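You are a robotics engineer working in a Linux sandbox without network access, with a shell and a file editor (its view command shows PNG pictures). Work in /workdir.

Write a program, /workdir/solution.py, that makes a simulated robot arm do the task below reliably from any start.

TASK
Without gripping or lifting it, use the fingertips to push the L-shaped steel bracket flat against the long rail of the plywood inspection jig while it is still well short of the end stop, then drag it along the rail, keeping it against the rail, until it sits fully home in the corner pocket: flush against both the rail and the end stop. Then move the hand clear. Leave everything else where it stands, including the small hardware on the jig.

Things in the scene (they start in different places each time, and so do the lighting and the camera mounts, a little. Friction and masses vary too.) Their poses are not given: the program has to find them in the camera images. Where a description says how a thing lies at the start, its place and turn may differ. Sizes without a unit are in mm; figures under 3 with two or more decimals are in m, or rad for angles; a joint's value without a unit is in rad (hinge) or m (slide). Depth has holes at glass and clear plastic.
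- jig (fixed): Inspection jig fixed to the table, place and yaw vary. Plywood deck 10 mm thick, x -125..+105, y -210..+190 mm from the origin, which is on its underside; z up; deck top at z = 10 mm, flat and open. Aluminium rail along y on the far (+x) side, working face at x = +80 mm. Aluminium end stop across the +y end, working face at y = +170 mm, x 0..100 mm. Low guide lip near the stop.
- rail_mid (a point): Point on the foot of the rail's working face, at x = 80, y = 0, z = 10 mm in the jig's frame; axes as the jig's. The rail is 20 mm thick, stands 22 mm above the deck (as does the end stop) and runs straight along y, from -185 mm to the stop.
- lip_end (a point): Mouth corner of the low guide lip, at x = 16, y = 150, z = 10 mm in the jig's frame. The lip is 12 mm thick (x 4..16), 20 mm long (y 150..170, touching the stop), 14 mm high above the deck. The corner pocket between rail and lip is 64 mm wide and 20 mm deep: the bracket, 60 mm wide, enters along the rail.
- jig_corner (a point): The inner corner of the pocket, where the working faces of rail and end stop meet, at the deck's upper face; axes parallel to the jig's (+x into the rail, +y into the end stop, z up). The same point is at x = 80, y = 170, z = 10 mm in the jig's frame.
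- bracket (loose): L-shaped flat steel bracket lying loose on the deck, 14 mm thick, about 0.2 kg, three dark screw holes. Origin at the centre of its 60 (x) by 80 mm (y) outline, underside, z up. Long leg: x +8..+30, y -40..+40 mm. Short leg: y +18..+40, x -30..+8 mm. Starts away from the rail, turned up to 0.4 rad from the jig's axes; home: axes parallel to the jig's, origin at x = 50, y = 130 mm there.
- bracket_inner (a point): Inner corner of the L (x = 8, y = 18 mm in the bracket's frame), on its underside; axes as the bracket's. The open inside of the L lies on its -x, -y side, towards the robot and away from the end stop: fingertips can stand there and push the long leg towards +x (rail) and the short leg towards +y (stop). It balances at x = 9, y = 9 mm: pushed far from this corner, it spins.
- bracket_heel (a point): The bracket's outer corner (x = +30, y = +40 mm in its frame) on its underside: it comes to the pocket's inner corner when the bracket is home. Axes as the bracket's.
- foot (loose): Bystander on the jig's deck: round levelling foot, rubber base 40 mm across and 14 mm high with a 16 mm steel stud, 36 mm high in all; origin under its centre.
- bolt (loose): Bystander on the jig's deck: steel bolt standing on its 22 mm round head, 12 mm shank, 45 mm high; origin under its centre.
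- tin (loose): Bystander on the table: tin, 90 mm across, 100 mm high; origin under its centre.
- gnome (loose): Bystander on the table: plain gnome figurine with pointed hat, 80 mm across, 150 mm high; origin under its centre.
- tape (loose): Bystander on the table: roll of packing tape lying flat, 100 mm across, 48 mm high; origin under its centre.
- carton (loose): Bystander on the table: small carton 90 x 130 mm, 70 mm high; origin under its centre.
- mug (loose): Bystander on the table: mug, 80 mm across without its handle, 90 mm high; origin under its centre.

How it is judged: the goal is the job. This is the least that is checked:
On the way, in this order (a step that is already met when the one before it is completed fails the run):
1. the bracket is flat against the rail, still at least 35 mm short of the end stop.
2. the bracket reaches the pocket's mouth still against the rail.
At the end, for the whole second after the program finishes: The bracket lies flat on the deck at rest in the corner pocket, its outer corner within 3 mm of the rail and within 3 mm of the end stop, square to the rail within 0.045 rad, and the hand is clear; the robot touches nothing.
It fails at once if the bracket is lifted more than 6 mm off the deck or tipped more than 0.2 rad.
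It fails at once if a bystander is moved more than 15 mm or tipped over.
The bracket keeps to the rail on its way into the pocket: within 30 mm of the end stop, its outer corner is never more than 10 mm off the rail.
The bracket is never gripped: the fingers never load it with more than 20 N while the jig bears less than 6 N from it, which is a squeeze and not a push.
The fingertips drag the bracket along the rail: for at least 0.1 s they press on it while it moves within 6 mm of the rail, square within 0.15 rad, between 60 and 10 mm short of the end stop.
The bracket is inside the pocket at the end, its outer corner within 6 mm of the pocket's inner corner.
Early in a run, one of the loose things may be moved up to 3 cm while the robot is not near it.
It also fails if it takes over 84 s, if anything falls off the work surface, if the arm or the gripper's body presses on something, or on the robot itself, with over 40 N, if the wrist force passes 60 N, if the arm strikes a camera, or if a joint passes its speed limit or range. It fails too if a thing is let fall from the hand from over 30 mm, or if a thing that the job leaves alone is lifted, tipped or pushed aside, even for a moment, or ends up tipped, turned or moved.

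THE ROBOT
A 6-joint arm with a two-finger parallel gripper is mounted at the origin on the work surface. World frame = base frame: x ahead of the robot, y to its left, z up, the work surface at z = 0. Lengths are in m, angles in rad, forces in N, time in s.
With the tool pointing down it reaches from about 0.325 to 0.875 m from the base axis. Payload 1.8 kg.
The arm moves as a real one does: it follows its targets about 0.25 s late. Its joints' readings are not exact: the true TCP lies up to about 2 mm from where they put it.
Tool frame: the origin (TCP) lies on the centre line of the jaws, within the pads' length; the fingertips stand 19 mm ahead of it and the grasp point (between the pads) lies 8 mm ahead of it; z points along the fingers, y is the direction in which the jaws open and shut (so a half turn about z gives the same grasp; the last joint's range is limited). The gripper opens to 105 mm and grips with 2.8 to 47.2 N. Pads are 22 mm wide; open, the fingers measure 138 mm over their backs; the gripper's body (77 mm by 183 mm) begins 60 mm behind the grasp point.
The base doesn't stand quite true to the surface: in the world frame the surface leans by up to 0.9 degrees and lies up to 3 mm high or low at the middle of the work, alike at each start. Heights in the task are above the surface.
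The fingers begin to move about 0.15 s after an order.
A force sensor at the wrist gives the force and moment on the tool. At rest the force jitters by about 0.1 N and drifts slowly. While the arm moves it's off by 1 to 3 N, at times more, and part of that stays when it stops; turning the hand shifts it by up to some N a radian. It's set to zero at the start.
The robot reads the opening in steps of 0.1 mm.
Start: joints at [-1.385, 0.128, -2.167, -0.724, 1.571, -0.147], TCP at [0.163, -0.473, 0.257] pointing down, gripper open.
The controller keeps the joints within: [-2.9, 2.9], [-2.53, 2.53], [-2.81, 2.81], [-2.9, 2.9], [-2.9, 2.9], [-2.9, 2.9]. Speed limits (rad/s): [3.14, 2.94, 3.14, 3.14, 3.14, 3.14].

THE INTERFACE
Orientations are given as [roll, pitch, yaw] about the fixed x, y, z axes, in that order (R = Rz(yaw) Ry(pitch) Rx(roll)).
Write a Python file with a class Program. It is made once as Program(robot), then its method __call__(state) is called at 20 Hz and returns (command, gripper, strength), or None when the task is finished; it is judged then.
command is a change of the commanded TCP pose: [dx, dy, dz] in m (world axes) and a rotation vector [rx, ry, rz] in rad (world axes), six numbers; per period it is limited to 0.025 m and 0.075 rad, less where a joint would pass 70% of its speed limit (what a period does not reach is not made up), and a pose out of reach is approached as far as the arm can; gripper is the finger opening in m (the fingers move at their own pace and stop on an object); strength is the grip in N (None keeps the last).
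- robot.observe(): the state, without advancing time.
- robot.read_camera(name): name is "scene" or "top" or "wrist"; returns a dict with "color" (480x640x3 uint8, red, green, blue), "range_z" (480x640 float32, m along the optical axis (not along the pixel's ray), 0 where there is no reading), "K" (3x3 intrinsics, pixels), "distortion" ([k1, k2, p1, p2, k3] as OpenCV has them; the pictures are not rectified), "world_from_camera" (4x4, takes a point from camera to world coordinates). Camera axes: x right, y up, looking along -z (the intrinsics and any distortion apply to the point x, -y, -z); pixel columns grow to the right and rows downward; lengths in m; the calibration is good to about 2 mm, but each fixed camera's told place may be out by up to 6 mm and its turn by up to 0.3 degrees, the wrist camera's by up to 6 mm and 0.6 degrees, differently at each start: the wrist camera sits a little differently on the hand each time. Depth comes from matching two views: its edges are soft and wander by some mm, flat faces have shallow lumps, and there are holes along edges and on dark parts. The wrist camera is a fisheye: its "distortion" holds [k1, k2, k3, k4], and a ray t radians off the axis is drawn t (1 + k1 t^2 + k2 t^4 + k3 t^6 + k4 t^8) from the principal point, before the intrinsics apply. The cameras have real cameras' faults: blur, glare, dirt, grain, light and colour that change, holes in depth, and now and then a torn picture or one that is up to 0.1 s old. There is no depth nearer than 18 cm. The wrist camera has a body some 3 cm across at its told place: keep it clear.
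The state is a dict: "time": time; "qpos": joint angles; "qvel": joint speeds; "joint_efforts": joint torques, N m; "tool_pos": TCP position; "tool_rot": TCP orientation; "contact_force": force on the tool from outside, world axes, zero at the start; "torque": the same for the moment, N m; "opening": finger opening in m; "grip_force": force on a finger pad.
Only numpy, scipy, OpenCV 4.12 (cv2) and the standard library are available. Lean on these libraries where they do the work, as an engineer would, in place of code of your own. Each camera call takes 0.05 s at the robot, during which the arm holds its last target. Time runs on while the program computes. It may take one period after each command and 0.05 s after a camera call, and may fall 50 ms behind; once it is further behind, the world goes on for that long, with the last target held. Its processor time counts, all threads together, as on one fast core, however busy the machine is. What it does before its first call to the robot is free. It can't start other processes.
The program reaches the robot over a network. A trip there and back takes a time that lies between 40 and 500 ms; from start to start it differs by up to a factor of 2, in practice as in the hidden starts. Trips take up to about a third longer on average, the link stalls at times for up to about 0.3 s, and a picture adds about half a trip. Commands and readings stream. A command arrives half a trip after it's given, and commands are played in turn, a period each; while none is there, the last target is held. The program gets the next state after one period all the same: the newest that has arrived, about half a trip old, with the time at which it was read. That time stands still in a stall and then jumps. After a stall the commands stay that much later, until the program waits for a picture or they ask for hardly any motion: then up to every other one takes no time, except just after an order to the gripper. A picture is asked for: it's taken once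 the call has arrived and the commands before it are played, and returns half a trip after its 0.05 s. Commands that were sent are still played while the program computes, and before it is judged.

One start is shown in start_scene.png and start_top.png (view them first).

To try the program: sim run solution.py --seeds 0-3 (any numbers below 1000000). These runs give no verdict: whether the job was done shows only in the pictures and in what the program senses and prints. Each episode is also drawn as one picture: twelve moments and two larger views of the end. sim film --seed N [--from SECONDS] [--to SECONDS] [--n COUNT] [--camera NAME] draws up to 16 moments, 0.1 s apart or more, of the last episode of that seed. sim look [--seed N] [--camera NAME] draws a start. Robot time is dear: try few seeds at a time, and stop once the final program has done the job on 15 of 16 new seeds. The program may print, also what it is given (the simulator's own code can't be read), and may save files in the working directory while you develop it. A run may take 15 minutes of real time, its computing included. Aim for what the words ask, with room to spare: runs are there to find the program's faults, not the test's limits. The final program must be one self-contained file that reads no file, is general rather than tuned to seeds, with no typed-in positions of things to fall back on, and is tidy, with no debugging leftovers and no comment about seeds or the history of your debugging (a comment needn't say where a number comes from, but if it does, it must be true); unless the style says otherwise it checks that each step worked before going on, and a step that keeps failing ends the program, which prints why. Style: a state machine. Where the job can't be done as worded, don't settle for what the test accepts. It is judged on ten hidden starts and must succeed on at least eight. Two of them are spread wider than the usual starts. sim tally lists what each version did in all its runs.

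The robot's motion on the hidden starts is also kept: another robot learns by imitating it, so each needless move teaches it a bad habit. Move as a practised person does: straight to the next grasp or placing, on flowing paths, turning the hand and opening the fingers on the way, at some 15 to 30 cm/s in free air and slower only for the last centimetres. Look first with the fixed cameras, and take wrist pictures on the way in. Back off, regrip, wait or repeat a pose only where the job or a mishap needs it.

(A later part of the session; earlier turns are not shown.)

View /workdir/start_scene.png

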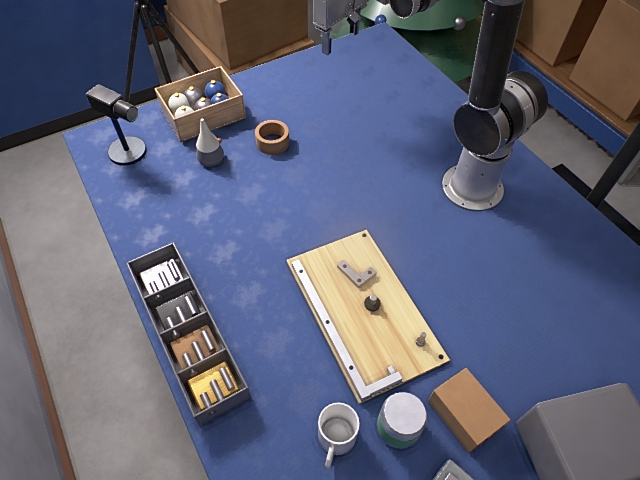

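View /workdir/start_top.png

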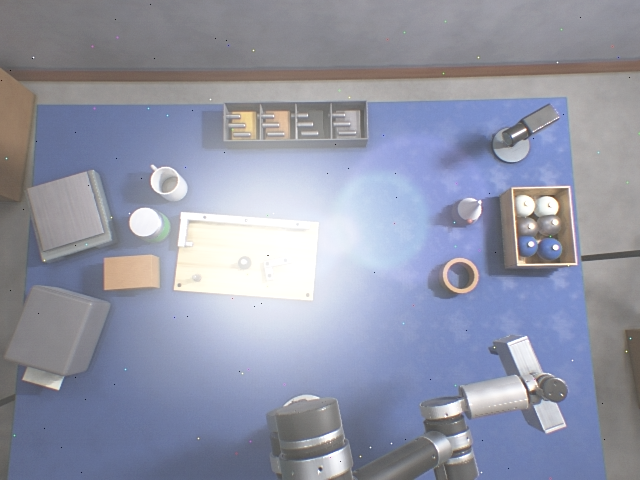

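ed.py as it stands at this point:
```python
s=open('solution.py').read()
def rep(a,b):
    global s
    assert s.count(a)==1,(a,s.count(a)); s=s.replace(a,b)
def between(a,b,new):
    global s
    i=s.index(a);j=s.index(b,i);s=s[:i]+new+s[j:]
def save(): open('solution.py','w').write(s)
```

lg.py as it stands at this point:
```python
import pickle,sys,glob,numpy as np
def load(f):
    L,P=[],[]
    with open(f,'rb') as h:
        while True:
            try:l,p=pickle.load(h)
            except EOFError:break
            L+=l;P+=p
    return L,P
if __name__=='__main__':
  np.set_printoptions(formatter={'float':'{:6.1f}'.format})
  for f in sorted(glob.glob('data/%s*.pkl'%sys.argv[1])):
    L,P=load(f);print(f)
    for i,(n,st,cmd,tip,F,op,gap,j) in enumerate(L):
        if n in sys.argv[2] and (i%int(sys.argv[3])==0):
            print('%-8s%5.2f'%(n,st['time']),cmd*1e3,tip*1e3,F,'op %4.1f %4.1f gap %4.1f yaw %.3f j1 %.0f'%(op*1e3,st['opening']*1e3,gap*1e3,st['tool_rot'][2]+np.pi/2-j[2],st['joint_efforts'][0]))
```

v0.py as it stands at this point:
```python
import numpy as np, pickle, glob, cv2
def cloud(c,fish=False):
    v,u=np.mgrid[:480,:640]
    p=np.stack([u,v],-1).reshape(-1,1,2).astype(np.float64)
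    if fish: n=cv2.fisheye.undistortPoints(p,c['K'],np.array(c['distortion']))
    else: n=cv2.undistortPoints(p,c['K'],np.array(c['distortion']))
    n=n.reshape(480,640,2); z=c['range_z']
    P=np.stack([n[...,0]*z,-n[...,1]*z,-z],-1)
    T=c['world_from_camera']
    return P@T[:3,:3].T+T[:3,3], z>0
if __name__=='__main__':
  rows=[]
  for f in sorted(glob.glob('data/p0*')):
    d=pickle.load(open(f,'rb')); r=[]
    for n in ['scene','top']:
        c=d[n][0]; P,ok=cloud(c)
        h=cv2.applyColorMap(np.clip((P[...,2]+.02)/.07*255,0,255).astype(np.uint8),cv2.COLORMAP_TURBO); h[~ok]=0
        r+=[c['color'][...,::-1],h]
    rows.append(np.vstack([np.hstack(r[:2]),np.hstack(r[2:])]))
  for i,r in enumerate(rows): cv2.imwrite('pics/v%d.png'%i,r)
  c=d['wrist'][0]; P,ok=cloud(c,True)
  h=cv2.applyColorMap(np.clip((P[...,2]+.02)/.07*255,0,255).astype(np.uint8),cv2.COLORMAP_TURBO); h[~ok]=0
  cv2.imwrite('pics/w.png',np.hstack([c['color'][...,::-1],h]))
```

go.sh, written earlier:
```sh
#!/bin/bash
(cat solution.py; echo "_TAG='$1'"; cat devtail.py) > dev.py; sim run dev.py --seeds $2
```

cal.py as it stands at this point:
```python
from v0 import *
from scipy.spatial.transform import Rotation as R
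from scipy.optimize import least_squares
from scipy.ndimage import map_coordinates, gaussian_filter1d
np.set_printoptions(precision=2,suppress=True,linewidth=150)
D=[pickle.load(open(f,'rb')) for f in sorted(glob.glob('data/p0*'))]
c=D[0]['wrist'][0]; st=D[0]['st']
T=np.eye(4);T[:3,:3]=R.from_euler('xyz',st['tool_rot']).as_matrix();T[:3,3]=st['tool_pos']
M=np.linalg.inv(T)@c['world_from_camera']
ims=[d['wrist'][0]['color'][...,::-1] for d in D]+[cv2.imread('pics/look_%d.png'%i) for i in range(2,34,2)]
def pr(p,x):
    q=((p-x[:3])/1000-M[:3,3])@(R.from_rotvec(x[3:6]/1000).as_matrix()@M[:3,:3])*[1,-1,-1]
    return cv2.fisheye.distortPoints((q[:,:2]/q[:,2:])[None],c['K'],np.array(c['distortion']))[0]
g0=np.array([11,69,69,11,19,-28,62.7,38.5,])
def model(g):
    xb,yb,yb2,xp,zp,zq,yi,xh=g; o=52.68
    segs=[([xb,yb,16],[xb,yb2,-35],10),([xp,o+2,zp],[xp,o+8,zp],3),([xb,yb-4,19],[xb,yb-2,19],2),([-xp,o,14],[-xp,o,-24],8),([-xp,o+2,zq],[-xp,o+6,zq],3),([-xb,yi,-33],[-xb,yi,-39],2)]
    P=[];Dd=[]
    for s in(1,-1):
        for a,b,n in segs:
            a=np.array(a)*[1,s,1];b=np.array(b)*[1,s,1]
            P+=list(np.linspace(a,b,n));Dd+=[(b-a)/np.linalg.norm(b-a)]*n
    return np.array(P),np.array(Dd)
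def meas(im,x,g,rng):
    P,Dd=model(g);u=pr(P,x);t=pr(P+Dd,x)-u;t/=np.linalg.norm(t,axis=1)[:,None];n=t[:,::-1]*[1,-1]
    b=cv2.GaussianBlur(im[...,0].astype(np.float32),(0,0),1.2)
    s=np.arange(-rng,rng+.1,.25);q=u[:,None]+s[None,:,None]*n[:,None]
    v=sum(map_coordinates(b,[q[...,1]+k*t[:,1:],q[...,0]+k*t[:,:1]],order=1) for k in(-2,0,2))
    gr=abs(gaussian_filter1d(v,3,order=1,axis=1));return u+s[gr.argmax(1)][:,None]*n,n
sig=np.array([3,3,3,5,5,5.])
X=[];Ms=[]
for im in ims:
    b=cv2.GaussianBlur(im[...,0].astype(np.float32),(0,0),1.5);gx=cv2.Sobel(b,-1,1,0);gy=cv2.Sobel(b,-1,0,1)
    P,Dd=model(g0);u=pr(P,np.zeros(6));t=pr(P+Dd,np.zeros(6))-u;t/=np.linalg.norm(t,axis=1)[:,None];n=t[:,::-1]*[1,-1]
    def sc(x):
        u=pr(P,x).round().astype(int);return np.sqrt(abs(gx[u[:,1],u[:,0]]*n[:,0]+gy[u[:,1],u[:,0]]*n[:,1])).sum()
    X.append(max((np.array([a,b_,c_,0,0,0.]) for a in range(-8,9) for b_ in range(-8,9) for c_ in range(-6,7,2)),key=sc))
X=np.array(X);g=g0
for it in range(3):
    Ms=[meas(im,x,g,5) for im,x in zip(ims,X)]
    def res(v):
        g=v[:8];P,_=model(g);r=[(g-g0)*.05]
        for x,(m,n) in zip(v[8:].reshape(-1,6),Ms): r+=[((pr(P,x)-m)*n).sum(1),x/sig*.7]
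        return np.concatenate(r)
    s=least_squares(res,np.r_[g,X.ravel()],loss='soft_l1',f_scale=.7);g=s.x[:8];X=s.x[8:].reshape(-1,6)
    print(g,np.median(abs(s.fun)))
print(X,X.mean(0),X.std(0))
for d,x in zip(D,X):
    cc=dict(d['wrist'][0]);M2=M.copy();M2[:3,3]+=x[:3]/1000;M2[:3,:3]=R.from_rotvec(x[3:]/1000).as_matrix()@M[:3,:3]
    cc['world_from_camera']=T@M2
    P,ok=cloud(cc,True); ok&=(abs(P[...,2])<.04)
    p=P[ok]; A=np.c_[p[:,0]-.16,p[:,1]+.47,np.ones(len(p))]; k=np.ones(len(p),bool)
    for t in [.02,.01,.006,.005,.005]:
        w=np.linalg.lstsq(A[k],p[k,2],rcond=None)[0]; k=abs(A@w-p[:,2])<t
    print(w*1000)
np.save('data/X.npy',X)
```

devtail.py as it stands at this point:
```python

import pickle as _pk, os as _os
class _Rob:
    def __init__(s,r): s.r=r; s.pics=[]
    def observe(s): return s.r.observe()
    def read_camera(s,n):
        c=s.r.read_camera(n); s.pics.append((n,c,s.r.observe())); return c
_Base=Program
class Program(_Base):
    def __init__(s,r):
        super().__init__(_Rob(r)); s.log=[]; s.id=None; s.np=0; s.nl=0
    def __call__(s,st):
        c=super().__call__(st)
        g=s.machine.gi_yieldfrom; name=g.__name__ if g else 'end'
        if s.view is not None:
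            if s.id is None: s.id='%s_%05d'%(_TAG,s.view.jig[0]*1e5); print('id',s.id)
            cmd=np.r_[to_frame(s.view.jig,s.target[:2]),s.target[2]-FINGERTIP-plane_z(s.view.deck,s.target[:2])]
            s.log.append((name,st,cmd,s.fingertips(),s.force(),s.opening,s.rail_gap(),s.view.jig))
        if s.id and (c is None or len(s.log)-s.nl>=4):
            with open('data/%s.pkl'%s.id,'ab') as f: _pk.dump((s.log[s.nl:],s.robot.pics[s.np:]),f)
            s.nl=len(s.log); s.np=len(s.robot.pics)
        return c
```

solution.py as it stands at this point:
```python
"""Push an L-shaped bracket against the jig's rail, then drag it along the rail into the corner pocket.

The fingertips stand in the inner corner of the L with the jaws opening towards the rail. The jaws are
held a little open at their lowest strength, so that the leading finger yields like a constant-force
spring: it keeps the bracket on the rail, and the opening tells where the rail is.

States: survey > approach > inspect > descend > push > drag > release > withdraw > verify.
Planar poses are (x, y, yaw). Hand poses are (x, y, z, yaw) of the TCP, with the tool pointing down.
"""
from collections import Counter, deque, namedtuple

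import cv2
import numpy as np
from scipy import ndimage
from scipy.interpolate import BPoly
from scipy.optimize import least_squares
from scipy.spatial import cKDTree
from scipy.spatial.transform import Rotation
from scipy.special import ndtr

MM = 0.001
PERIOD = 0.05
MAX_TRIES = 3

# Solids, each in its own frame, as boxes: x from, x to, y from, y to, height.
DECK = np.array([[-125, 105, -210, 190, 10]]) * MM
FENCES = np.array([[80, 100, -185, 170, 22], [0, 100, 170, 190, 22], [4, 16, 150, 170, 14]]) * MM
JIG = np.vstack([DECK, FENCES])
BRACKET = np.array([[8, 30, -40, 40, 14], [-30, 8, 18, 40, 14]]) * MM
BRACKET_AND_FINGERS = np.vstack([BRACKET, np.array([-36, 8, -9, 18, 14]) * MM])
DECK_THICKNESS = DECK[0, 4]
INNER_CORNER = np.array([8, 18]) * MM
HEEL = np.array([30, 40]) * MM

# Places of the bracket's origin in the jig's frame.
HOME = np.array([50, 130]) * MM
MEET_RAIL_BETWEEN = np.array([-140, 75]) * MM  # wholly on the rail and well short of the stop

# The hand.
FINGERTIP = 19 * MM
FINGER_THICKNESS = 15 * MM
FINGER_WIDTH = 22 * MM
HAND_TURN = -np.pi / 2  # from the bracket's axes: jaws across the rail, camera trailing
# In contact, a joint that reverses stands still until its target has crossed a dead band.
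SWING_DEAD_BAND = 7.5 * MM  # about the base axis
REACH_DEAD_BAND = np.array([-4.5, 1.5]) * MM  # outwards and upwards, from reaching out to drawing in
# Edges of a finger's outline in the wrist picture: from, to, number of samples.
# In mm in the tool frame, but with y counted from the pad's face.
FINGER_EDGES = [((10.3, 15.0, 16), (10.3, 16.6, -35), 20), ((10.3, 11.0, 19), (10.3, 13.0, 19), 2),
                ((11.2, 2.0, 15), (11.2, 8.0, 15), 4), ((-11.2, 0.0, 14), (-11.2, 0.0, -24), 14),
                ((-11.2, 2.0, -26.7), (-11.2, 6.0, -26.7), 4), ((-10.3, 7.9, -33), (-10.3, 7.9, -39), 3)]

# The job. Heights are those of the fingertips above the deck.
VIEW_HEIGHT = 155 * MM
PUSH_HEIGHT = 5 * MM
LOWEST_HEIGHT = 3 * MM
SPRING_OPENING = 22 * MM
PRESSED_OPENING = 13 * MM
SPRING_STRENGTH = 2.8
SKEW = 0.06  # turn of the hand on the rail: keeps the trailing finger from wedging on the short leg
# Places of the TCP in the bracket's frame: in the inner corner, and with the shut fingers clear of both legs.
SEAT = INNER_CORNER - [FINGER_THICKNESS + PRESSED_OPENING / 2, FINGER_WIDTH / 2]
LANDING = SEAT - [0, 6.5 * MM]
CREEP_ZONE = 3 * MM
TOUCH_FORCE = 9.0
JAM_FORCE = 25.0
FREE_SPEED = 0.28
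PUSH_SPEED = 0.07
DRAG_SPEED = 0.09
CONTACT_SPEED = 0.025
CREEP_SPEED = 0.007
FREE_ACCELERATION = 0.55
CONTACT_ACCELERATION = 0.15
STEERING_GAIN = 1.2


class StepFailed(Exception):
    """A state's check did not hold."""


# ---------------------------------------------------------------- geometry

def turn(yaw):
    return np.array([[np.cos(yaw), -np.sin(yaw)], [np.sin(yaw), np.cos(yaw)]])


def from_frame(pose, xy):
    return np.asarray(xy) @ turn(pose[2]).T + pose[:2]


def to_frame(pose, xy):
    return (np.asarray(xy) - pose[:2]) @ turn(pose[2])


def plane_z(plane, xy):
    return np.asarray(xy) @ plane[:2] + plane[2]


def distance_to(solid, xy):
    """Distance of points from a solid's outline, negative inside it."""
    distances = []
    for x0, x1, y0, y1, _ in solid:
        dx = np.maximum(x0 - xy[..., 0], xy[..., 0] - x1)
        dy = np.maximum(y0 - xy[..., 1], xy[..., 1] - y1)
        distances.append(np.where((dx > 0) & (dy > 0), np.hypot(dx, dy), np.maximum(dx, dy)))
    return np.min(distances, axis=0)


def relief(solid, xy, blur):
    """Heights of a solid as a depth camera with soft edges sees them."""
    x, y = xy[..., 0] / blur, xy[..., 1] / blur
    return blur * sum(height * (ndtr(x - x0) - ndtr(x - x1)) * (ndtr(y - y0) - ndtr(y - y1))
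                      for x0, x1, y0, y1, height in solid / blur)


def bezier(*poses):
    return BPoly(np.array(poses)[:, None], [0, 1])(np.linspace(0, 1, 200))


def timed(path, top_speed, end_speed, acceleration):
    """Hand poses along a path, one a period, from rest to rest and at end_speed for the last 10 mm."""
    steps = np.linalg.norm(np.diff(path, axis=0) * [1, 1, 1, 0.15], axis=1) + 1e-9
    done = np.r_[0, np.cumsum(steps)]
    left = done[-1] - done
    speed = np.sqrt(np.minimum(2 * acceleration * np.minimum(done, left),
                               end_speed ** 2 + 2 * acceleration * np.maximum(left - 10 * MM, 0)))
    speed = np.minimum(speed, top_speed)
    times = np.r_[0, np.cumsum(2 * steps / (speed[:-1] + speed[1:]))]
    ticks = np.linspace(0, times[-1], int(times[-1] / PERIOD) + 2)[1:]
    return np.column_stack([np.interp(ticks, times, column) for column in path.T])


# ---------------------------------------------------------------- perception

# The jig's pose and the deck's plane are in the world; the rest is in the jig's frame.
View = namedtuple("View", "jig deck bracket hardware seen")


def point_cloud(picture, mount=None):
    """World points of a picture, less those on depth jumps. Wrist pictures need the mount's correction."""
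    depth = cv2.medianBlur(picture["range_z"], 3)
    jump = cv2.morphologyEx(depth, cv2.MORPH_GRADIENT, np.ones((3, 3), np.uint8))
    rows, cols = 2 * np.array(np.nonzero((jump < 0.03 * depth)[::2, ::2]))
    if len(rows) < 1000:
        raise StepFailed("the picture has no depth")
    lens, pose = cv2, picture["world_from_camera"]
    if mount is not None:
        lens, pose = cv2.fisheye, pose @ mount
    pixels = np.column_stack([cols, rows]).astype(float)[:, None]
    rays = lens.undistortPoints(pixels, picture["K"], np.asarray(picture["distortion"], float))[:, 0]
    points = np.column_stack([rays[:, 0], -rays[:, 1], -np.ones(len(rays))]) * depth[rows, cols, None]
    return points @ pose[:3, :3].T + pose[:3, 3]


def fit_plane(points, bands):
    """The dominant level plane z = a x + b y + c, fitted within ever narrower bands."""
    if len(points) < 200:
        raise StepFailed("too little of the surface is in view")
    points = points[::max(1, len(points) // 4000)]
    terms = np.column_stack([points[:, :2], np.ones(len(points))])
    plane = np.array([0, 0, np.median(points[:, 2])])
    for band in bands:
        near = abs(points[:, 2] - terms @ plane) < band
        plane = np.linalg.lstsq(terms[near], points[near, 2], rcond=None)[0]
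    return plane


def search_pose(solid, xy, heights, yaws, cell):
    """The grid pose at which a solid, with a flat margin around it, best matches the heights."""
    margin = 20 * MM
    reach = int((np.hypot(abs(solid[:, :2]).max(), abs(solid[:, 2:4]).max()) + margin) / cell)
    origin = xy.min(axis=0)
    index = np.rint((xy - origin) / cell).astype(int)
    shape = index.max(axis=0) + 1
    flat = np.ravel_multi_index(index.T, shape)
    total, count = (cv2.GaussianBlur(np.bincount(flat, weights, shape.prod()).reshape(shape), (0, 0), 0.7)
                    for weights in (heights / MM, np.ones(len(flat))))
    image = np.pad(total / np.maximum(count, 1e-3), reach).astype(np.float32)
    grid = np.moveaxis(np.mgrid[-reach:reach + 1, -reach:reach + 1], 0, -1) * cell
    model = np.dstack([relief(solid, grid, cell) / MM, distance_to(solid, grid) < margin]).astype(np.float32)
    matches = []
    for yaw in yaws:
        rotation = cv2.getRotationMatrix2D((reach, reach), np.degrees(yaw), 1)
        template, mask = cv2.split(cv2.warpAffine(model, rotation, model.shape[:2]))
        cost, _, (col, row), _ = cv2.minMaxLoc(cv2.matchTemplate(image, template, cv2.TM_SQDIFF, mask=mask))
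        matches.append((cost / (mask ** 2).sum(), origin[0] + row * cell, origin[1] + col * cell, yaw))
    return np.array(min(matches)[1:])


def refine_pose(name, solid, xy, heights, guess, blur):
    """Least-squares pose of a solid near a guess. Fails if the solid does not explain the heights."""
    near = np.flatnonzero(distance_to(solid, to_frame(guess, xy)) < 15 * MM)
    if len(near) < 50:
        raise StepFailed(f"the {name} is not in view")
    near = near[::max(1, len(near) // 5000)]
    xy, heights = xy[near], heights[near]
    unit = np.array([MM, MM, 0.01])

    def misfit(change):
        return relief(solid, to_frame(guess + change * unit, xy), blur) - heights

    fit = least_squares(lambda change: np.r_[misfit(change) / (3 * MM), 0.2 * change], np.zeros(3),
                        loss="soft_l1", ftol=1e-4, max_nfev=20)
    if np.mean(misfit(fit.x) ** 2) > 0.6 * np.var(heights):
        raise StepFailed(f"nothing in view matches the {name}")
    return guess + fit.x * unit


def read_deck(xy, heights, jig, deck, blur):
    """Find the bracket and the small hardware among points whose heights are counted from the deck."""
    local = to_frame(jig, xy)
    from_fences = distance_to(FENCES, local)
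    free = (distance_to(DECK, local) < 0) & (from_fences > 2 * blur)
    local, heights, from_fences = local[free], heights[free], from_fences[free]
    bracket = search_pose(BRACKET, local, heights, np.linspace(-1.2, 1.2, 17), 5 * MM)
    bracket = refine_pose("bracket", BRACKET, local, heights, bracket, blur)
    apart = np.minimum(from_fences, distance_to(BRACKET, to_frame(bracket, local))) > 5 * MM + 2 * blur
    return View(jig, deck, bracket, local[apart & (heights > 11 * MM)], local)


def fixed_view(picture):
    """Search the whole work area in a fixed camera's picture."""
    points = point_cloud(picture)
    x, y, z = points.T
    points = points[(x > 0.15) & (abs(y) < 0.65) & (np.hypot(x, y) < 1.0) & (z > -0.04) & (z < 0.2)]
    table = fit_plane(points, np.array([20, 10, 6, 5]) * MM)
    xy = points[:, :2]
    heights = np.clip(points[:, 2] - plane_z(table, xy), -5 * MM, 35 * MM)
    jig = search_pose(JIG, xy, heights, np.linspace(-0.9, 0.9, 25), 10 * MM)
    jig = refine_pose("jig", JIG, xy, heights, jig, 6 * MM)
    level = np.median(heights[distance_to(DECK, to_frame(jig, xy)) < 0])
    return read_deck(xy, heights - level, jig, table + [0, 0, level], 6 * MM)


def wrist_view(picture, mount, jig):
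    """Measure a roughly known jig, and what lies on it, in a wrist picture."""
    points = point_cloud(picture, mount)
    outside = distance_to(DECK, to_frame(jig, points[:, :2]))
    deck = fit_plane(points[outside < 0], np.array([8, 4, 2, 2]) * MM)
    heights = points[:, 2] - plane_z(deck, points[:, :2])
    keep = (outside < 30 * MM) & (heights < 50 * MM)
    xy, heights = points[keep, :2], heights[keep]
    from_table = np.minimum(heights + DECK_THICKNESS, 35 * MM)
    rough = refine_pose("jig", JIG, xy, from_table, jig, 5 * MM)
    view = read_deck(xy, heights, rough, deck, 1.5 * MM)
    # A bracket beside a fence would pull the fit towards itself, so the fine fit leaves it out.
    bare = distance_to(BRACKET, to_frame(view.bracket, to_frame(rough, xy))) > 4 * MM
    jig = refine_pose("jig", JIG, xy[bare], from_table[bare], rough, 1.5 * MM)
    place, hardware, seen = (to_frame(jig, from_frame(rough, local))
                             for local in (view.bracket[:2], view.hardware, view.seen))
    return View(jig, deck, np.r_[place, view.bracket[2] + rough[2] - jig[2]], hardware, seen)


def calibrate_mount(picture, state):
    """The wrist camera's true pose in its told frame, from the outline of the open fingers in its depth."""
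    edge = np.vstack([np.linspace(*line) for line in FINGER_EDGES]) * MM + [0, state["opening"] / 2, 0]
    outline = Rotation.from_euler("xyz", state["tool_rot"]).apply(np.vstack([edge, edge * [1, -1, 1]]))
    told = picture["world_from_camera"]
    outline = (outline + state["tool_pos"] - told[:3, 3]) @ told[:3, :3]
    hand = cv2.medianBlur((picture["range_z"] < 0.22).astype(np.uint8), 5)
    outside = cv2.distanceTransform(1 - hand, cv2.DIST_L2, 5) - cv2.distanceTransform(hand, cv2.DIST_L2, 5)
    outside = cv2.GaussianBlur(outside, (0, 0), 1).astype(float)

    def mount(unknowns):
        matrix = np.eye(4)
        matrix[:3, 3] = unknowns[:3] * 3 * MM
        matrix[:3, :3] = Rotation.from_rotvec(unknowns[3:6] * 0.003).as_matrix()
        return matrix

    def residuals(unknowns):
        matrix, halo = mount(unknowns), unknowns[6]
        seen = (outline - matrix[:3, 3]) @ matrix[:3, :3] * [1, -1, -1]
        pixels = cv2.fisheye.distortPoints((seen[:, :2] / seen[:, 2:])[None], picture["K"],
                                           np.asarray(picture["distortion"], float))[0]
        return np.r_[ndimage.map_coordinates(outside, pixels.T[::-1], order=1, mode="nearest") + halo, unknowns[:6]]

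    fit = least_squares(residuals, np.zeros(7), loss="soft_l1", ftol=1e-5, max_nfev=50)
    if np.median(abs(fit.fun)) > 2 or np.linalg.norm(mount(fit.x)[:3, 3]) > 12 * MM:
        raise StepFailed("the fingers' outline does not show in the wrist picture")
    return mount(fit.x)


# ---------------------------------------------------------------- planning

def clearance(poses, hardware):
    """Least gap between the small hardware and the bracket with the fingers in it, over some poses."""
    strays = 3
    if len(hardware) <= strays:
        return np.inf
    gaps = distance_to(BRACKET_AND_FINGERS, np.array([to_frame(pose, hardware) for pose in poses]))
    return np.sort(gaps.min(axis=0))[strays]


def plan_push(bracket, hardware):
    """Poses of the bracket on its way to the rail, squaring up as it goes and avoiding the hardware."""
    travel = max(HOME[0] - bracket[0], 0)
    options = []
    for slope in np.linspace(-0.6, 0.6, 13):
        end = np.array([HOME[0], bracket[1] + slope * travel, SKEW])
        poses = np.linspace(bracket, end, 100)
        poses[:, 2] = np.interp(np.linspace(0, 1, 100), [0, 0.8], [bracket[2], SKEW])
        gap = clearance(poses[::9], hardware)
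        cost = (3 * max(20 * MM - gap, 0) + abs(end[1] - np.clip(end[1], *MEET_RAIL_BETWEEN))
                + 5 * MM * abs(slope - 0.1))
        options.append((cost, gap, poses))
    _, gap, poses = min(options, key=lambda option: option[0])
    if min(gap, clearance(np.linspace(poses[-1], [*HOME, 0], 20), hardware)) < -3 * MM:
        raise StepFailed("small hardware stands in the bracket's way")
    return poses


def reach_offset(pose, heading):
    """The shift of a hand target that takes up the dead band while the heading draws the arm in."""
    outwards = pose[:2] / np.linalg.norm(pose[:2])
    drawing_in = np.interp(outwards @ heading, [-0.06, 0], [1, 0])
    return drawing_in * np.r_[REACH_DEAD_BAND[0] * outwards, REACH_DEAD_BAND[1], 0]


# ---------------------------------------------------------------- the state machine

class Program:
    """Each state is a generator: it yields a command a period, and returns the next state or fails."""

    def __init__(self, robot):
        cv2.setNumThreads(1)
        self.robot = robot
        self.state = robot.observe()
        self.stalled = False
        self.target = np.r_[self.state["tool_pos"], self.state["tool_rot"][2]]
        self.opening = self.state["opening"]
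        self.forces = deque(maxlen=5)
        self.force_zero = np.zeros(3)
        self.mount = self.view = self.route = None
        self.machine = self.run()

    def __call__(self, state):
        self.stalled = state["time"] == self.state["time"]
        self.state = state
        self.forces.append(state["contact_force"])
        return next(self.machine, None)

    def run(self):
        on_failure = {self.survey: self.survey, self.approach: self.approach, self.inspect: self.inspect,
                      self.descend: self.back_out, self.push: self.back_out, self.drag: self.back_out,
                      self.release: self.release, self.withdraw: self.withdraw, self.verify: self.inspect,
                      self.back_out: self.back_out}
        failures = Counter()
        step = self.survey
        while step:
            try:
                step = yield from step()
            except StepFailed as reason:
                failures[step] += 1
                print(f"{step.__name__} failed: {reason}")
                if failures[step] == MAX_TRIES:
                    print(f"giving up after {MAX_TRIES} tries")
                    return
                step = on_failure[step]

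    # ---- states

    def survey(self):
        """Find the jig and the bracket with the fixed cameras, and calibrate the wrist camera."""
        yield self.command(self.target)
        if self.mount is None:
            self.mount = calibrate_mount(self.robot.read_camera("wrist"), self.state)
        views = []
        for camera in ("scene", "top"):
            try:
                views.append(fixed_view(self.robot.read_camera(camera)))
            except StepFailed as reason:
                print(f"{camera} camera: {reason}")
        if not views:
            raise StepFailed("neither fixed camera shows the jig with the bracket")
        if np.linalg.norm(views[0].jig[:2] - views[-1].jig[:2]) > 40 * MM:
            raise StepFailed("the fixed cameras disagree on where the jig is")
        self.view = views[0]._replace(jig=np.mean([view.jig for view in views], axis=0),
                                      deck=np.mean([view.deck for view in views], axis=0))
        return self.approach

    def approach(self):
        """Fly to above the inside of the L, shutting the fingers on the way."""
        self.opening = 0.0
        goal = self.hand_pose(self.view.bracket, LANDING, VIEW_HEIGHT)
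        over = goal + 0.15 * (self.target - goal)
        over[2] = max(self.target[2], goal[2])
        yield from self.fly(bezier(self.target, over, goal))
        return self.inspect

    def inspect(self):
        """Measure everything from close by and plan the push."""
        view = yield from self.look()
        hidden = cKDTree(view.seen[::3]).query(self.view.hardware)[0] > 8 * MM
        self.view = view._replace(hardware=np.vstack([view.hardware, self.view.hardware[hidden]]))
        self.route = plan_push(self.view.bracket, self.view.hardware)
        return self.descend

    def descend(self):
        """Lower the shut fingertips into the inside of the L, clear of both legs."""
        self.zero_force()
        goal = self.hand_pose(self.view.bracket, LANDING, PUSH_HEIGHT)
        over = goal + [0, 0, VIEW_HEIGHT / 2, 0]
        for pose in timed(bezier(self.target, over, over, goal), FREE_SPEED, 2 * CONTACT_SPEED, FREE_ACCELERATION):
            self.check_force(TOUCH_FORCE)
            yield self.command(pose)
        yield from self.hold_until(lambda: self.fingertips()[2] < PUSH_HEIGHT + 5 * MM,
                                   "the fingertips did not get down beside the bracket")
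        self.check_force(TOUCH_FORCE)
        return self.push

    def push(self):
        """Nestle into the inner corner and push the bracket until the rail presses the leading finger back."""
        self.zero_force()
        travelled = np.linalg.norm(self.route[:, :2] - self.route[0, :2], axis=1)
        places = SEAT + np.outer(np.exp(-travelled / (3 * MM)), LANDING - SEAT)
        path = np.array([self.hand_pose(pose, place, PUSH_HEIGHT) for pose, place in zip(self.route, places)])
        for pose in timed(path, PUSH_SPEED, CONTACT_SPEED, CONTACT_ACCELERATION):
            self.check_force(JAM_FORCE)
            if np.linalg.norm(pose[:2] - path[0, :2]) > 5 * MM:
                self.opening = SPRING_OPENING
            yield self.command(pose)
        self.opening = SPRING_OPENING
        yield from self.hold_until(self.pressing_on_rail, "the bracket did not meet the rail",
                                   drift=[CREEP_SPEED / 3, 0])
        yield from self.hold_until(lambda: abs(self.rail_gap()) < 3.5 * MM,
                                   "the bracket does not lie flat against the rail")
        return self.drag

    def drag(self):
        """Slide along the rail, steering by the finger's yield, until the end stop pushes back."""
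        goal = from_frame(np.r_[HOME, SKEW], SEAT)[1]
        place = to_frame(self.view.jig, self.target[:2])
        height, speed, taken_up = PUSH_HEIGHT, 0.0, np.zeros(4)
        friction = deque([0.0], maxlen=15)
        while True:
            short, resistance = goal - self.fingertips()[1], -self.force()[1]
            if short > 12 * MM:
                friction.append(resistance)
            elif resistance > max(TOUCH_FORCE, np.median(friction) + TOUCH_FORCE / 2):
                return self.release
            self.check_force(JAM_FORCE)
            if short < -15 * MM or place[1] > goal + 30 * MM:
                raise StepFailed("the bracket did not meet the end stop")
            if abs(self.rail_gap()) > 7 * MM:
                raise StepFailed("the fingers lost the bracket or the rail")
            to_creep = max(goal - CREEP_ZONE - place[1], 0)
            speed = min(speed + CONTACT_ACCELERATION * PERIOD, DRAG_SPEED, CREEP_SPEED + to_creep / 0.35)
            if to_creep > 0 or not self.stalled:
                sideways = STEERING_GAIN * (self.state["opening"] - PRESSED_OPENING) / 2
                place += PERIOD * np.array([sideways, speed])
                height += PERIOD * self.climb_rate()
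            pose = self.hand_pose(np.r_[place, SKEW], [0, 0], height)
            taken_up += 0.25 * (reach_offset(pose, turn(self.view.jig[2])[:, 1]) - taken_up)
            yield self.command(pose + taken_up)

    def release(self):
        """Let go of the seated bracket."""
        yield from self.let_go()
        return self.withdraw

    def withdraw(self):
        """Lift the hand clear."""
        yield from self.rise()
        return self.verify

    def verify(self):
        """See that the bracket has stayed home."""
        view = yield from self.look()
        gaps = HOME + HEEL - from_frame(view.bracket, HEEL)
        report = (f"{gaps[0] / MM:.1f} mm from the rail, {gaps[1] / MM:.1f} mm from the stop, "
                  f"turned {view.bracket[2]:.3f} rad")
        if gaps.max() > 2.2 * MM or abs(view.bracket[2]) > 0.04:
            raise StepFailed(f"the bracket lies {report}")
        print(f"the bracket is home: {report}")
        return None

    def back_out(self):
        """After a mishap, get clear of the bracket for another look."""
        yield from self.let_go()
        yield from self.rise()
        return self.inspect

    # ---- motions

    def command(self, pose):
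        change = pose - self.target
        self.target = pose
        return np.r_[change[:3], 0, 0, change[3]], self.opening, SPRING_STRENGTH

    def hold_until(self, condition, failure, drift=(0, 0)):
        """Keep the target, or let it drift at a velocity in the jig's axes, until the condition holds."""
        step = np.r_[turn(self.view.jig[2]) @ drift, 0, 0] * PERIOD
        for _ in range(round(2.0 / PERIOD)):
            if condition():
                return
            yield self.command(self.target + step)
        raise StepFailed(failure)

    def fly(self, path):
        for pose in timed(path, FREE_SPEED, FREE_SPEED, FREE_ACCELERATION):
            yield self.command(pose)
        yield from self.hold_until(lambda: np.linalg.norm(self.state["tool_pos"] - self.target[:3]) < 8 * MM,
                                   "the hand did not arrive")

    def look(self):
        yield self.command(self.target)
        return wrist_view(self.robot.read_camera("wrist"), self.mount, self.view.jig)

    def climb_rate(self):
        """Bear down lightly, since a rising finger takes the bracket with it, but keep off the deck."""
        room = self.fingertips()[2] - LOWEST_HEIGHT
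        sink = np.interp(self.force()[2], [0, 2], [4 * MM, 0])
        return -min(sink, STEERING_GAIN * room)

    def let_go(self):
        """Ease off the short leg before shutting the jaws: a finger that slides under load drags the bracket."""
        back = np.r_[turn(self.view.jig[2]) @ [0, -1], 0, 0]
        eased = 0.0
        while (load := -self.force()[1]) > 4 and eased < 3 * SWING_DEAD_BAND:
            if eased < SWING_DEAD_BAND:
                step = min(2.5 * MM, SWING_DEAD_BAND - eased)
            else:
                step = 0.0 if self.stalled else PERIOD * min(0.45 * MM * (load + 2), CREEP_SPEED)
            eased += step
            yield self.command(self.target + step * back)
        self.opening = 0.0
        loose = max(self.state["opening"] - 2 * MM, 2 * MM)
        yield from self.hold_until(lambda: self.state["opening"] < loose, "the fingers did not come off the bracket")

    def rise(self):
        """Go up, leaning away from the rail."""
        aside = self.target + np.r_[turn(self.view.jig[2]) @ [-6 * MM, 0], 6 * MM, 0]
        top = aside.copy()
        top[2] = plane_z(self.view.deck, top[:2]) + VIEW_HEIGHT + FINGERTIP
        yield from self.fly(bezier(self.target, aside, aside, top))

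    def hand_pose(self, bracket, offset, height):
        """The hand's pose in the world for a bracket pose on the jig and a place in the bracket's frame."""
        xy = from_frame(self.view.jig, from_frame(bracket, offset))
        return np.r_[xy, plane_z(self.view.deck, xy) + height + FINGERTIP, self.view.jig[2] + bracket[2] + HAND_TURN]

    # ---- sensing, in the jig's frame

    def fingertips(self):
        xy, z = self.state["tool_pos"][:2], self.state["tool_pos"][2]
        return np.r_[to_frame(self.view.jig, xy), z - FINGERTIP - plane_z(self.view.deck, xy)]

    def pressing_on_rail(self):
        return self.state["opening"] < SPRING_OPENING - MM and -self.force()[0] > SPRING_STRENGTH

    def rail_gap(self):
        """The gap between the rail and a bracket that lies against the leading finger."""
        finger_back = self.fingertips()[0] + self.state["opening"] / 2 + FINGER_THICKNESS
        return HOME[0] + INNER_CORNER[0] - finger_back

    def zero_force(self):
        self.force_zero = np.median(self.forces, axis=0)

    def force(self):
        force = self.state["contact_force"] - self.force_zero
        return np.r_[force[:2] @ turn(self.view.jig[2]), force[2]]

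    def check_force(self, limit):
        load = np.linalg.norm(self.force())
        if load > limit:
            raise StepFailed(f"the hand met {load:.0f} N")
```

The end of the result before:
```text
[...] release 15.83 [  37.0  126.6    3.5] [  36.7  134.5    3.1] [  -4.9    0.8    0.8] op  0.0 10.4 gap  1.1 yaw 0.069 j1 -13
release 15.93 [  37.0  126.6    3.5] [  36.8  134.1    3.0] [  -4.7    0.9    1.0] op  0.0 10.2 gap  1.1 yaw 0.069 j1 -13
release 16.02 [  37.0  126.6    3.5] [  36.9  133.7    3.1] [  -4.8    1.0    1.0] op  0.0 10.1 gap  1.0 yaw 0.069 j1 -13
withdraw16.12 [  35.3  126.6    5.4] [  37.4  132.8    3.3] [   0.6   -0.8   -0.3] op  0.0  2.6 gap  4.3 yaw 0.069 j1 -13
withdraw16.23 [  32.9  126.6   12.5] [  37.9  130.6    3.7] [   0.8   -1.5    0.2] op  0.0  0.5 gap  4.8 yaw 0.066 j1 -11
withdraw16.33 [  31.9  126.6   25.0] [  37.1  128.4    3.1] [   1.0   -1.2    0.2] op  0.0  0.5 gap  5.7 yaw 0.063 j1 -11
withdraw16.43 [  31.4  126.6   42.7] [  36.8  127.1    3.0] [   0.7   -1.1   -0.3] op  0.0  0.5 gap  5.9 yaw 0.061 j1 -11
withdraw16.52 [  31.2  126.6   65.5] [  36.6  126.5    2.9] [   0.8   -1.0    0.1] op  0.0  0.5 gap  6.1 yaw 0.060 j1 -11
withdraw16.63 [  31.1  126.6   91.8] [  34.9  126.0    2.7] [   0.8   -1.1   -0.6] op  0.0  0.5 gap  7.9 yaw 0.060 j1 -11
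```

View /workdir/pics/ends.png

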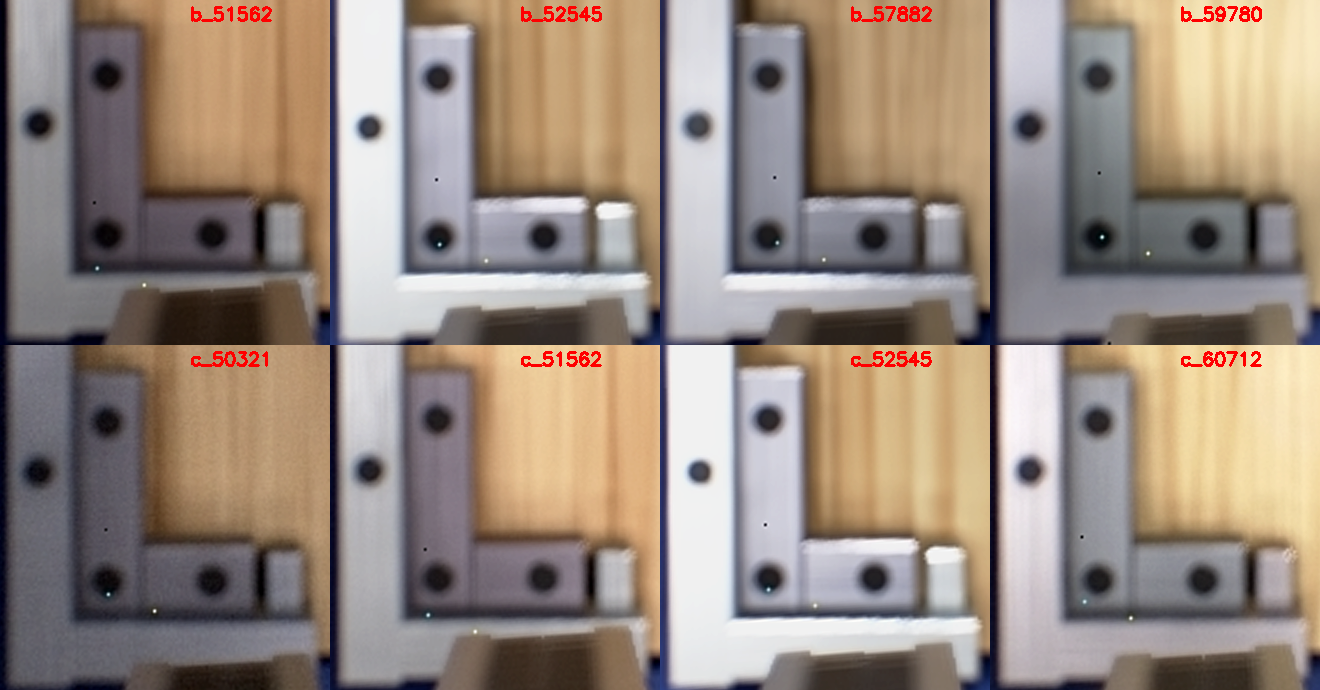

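```bash
cd /workdir; python3 - <<'E'
from ed import *
rep("Planar poses are (x, y, yaw). Hand poses are (x, y, z, yaw) of the TCP, with the tool pointing down.",
    "Planar poses are (x, y, yaw). Hand poses are the TCP's (x, y, z), the tool's slight tilts from pointing\ndown about the world's x and y, and its yaw; so a command is the difference of two hand poses.")
between("# In contact, a joint that","# Edges of a finger","")
rep("# The job. Heights","""# The arm. In contact, a joint that reverses stands still until its target has crossed a dead band.
SHOULDER_HEIGHT, UPPER_ARM, FOREARM = 277 * MM, 394 * MM, 321 * MM
SWING_DEAD_BAND = 7.5 * MM  # of the base joint, at the TCP
REACH_DEAD_BANDS = np.array([-0.0115, 0.014, -0.010])  # of shoulder, elbow and wrist, as pitches that draw in

# The job. Heights""")
rep("PUSH_HEIGHT = 5 * MM","PUSH_HEIGHT = 4.3 * MM");rep("LOWEST_HEIGHT = 3 * MM","LOWEST_HEIGHT = 2.5 * MM")
rep("[1, 1, 1, 0.15]","[1, 1, 1, 0.15, 0.15, 0.15]")
between("def reach_offset","# ---------------------------------------------------------------- the state",'''def reach_offset(state, heading):
    """The change of a hand pose that takes up the joints' dead bands while the heading draws the arm in."""
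    base, shoulder, elbow = state["qpos"][:3]
    tcp = state["tool_pos"]
    leans = np.array([0, shoulder, shoulder - elbow])
    links = np.column_stack([np.sin(leans) * np.cos(base), np.sin(leans) * np.sin(base), np.cos(leans)])
    pivots = np.cumsum(links * np.array([SHOULDER_HEIGHT, UPPER_ARM, FOREARM])[:, None], axis=0)
    pitches = np.outer(REACH_DEAD_BANDS, [-np.sin(base), np.cos(base), 0])
    drawing_in = np.interp(tcp[:2] @ heading / np.linalg.norm(tcp[:2]), [-0.1, -0.04], [1, 0])
    return drawing_in * np.r_[np.cross(pitches, tcp - pivots).sum(axis=0), pitches.sum(axis=0)]


''')
rep("def reach_offset(state, heading)","def reach_offset(tcp, joints, heading)")
rep('''state["qpos"][:3]
    tcp = state["tool_pos"]
''','joints[:3]\n');rep("[-0.1, -0.04]","[-0.06, 0]")
rep("reach_offset(pose, turn(","reach_offset(pose[:3], self.state[\"qpos\"], turn(");rep("np.zeros(4)","np.zeros(6)")
rep('np.r_[self.state["tool_pos"], self.state["tool_rot"][2]]','np.r_[self.state["tool_pos"], 0, 0, self.state["tool_rot"][2]]')
rep("[0, 0, VIEW_HEIGHT / 2, 0]","self.shift(0, 0, VIEW_HEIGHT / 2)")
rep("return np.r_[change[:3], 0, 0, change[3]],","return change,")
rep("np.r_[turn(self.view.jig[2]) @ drift, 0, 0] * PERIOD","self.shift(drift * PERIOD, 0, 0)")
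rep("drift=(0, 0)","drift=0.0");rep("drift at a velocity in the jig's axes","drift towards the rail at a given speed")
rep(''',
                                   drift=[CREEP_SPEED / 3, 0])''',", CREEP_SPEED / 3)")
rep("        back = np.r_[turn(self.view.jig[2]) @ [0, -1], 0, 0]\n","");rep("step * back","self.shift(0, -step, 0)")
rep("np.r_[turn(self.view.jig[2]) @ [-6 * MM, 0], 6 * MM, 0]","self.shift(-6 * MM, 0, 6 * MM)")
rep("top[2] = plane_z(self.view.deck, top[:2]) + VIEW_HEIGHT + FINGERTIP","top[2:5] = plane_z(self.view.deck, top[:2]) + VIEW_HEIGHT + FINGERTIP, 0, 0")
rep('''        return np.r_[xy, plane_z(self.view.deck, xy) + height + FINGERTIP, self.view.jig[2] + bracket[2] + HAND_TURN]
''','''        z = plane_z(self.view.deck, xy) + height + FINGERTIP
        return np.r_[xy, z, 0, 0, self.view.jig[2] + bracket[2] + HAND_TURN]

    def shift(self, x, y, z):
        """A change of hand pose, given in the jig's axes."""
        return np.r_[turn(self.view.jig[2]) @ [x, y], z, 0, 0, 0]
''')
rep("[1]) > 4 and","[1]) > RELEASE_FORCE and");rep("JAM_FORCE = 25.0\n","JAM_FORCE = 25.0\nRELEASE_FORCE = 6.0  # commands already under way take off this much before the jaws move\n")
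save()
E
./go.sh d 5,9,8,11; python3 sm.py d; python3 - <<'E'
from lg import *
from v0 import cloud
import cv2, solution as S
o=[]
for f in ['c_51562','b_57882','c_50321']+[g[5:-4] for g in glob.glob('data/d_*') if g[7:12] not in '51562 52545 60712']:
    L,P=load('data/%s.pkl'%f);r=[]
    for n,c,_ in P[1:3]:
        Q,ok=cloud(c);l=S.to_frame(L[-1][7],Q[...,:2]);k=ok&(S.distance_to(S.DECK,l)<0)&(abs(Q[...,2])<.05);v,u=np.argwhere(k).mean(0).astype(int)
        h=cv2.applyColorMap(np.clip((Q[...,2]-np.median(Q[k][:,2])+.015)/.045*255,0,255).astype(np.uint8),cv2.COLORMAP_TURBO);h[~ok]=0
        r.append(cv2.resize(h[v-95:v+95,u-95:u+95],None,fx=2,fy=2))
    o.append(np.vstack(r))
cv2.imwrite('pics/h.png',np.hstack(o))
E
```

View /workdir/pics/h.png

```text
seed 5: ran (17.56 s, 0.41 s of it while the program computed)
  peaks (forces smoothed over 0.04 s; joint_speed as a share of its limit): {'wrist_N': 18.48, 'joint_speed': 0.32}
  printed:
    top camera: nothing in view matches the bracket
    id d_51562
    the bracket is home: 0.2 mm from the rail, 1.3 mm from the stop, turned -0.008 rad
seed 9: ran (17.3 s, 0.43 s of it while the program computed)
  peaks (forces smoothed over 0.04 s; joint_speed as a share of its limit): {'wrist_N': 15.15, 'joint_speed': 0.19}
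  printed:
    id d_60712
    the bracket is home: 0.1 mm from the rail, 0.5 mm from the stop, turned -0.003 rad
seed 8: ran (19.34 s, 0.42 s of it while the program computed)
  peaks (forces smoothed over 0.04 s; joint_speed as a share of its limit): {'wrist_N': 19.24, 'joint_speed': 0.32}
  printed:
    id d_52545
    the bracket is home: -0.1 mm from the rail, 1.1 mm from the stop, turned -0.018 rad
seed 11: ran (17.37 s, 0.44 s of it while the program computed)
  peaks (forces smoothed over 0.04 s; joint_speed as a share of its limit): {'wrist_N': 19.37, 'joint_speed': 0.31}
  printed:
    id d_49557
    the bracket is home: 1.2 mm from the rail, -0.6 mm from the stop, turned 0.014 rad
seed 5 drawn, picture: /workdir/pics/film_22_5.png
seed 8 drawn, picture: /workdir/pics/film_22_8.png
seed 9 drawn, picture: /workdir/pics/film_22_9.png
seed 11 drawn, picture: /workdir/pics/film_22_11.png
4 run
d_49557 deck 7.0 5.0 jig-coarse [ 6.5  4.1 -2.7] br [  14.  -124.1    9.5] moved [array([5.7, 0. ]), array([ 2., -2.])] clear inf end [array([ 1.1, -0.5, 13.6])]
   push 1.5s z 5.1..6.7 F8   drag 4.5s z 2.7..5.2 F10 y0 -115 rise 0.1 Fz0.9 op 11..14 gap 0.1..0.9 Fy~-2.7   release 1.6s z 2.6..2.8 F19 ystop 135.3
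   top nothing in view matches the bracket
d_51562 deck 8.9 8.0 jig-coarse [ 1.6  2.3 -6.5] br [  13.7 -141.5 -175.9] moved [array([ 0.9, -0.3])] clear 88 end [array([ 0.3,  0.8, -7.1])]
   push 1.6s z 4.8..6.0 F2   drag 5.0s z 3.0..5.0 F10 y0 -133 rise 0.4 Fz-1.6 op 10..14 gap 1.1..1.5 Fy~-1.8   release 1.5s z 2.9..3.0 F19 ystop 136.6
d_52545 deck 7.2 5.2 jig-coarse [-4.5  4.6  2.2] br [ -82.8 -148.6 -425.7] moved [array([ 3.8, -4.3]), array([3. , 2.3])] clear inf end [array([ -0.3,   1.6, -19. ])]
   push 3.1s z 2.8..8.4 F8   drag 4.7s z 3.3..5.2 F11 y0 -130 rise 0.2 Fz-2.2 op 10..14 gap 0.9..1.1 Fy~-4.1   release 1.7s z 3.3..3.3 F20 ystop 135.3
d_60712 deck 8.6 8.2 jig-coarse [-0.9 -1.5  3.6] br [ -21.4 -119.4  407.8] moved [array([2.6, 6.1]), array([0.4, 3.5])] clear 50 end [array([-0.1,  0.2, -4.6])]
   push 2.2s z 4.2..5.7 F6   drag 4.7s z 2.0..5.0 F10 y0 -107 rise 0.5 Fz-2.2 op 11..15 gap 0.1..0.4 Fy~-2.9   release 1.3s z 2.1..2.2 F16 ystop 136.5
```

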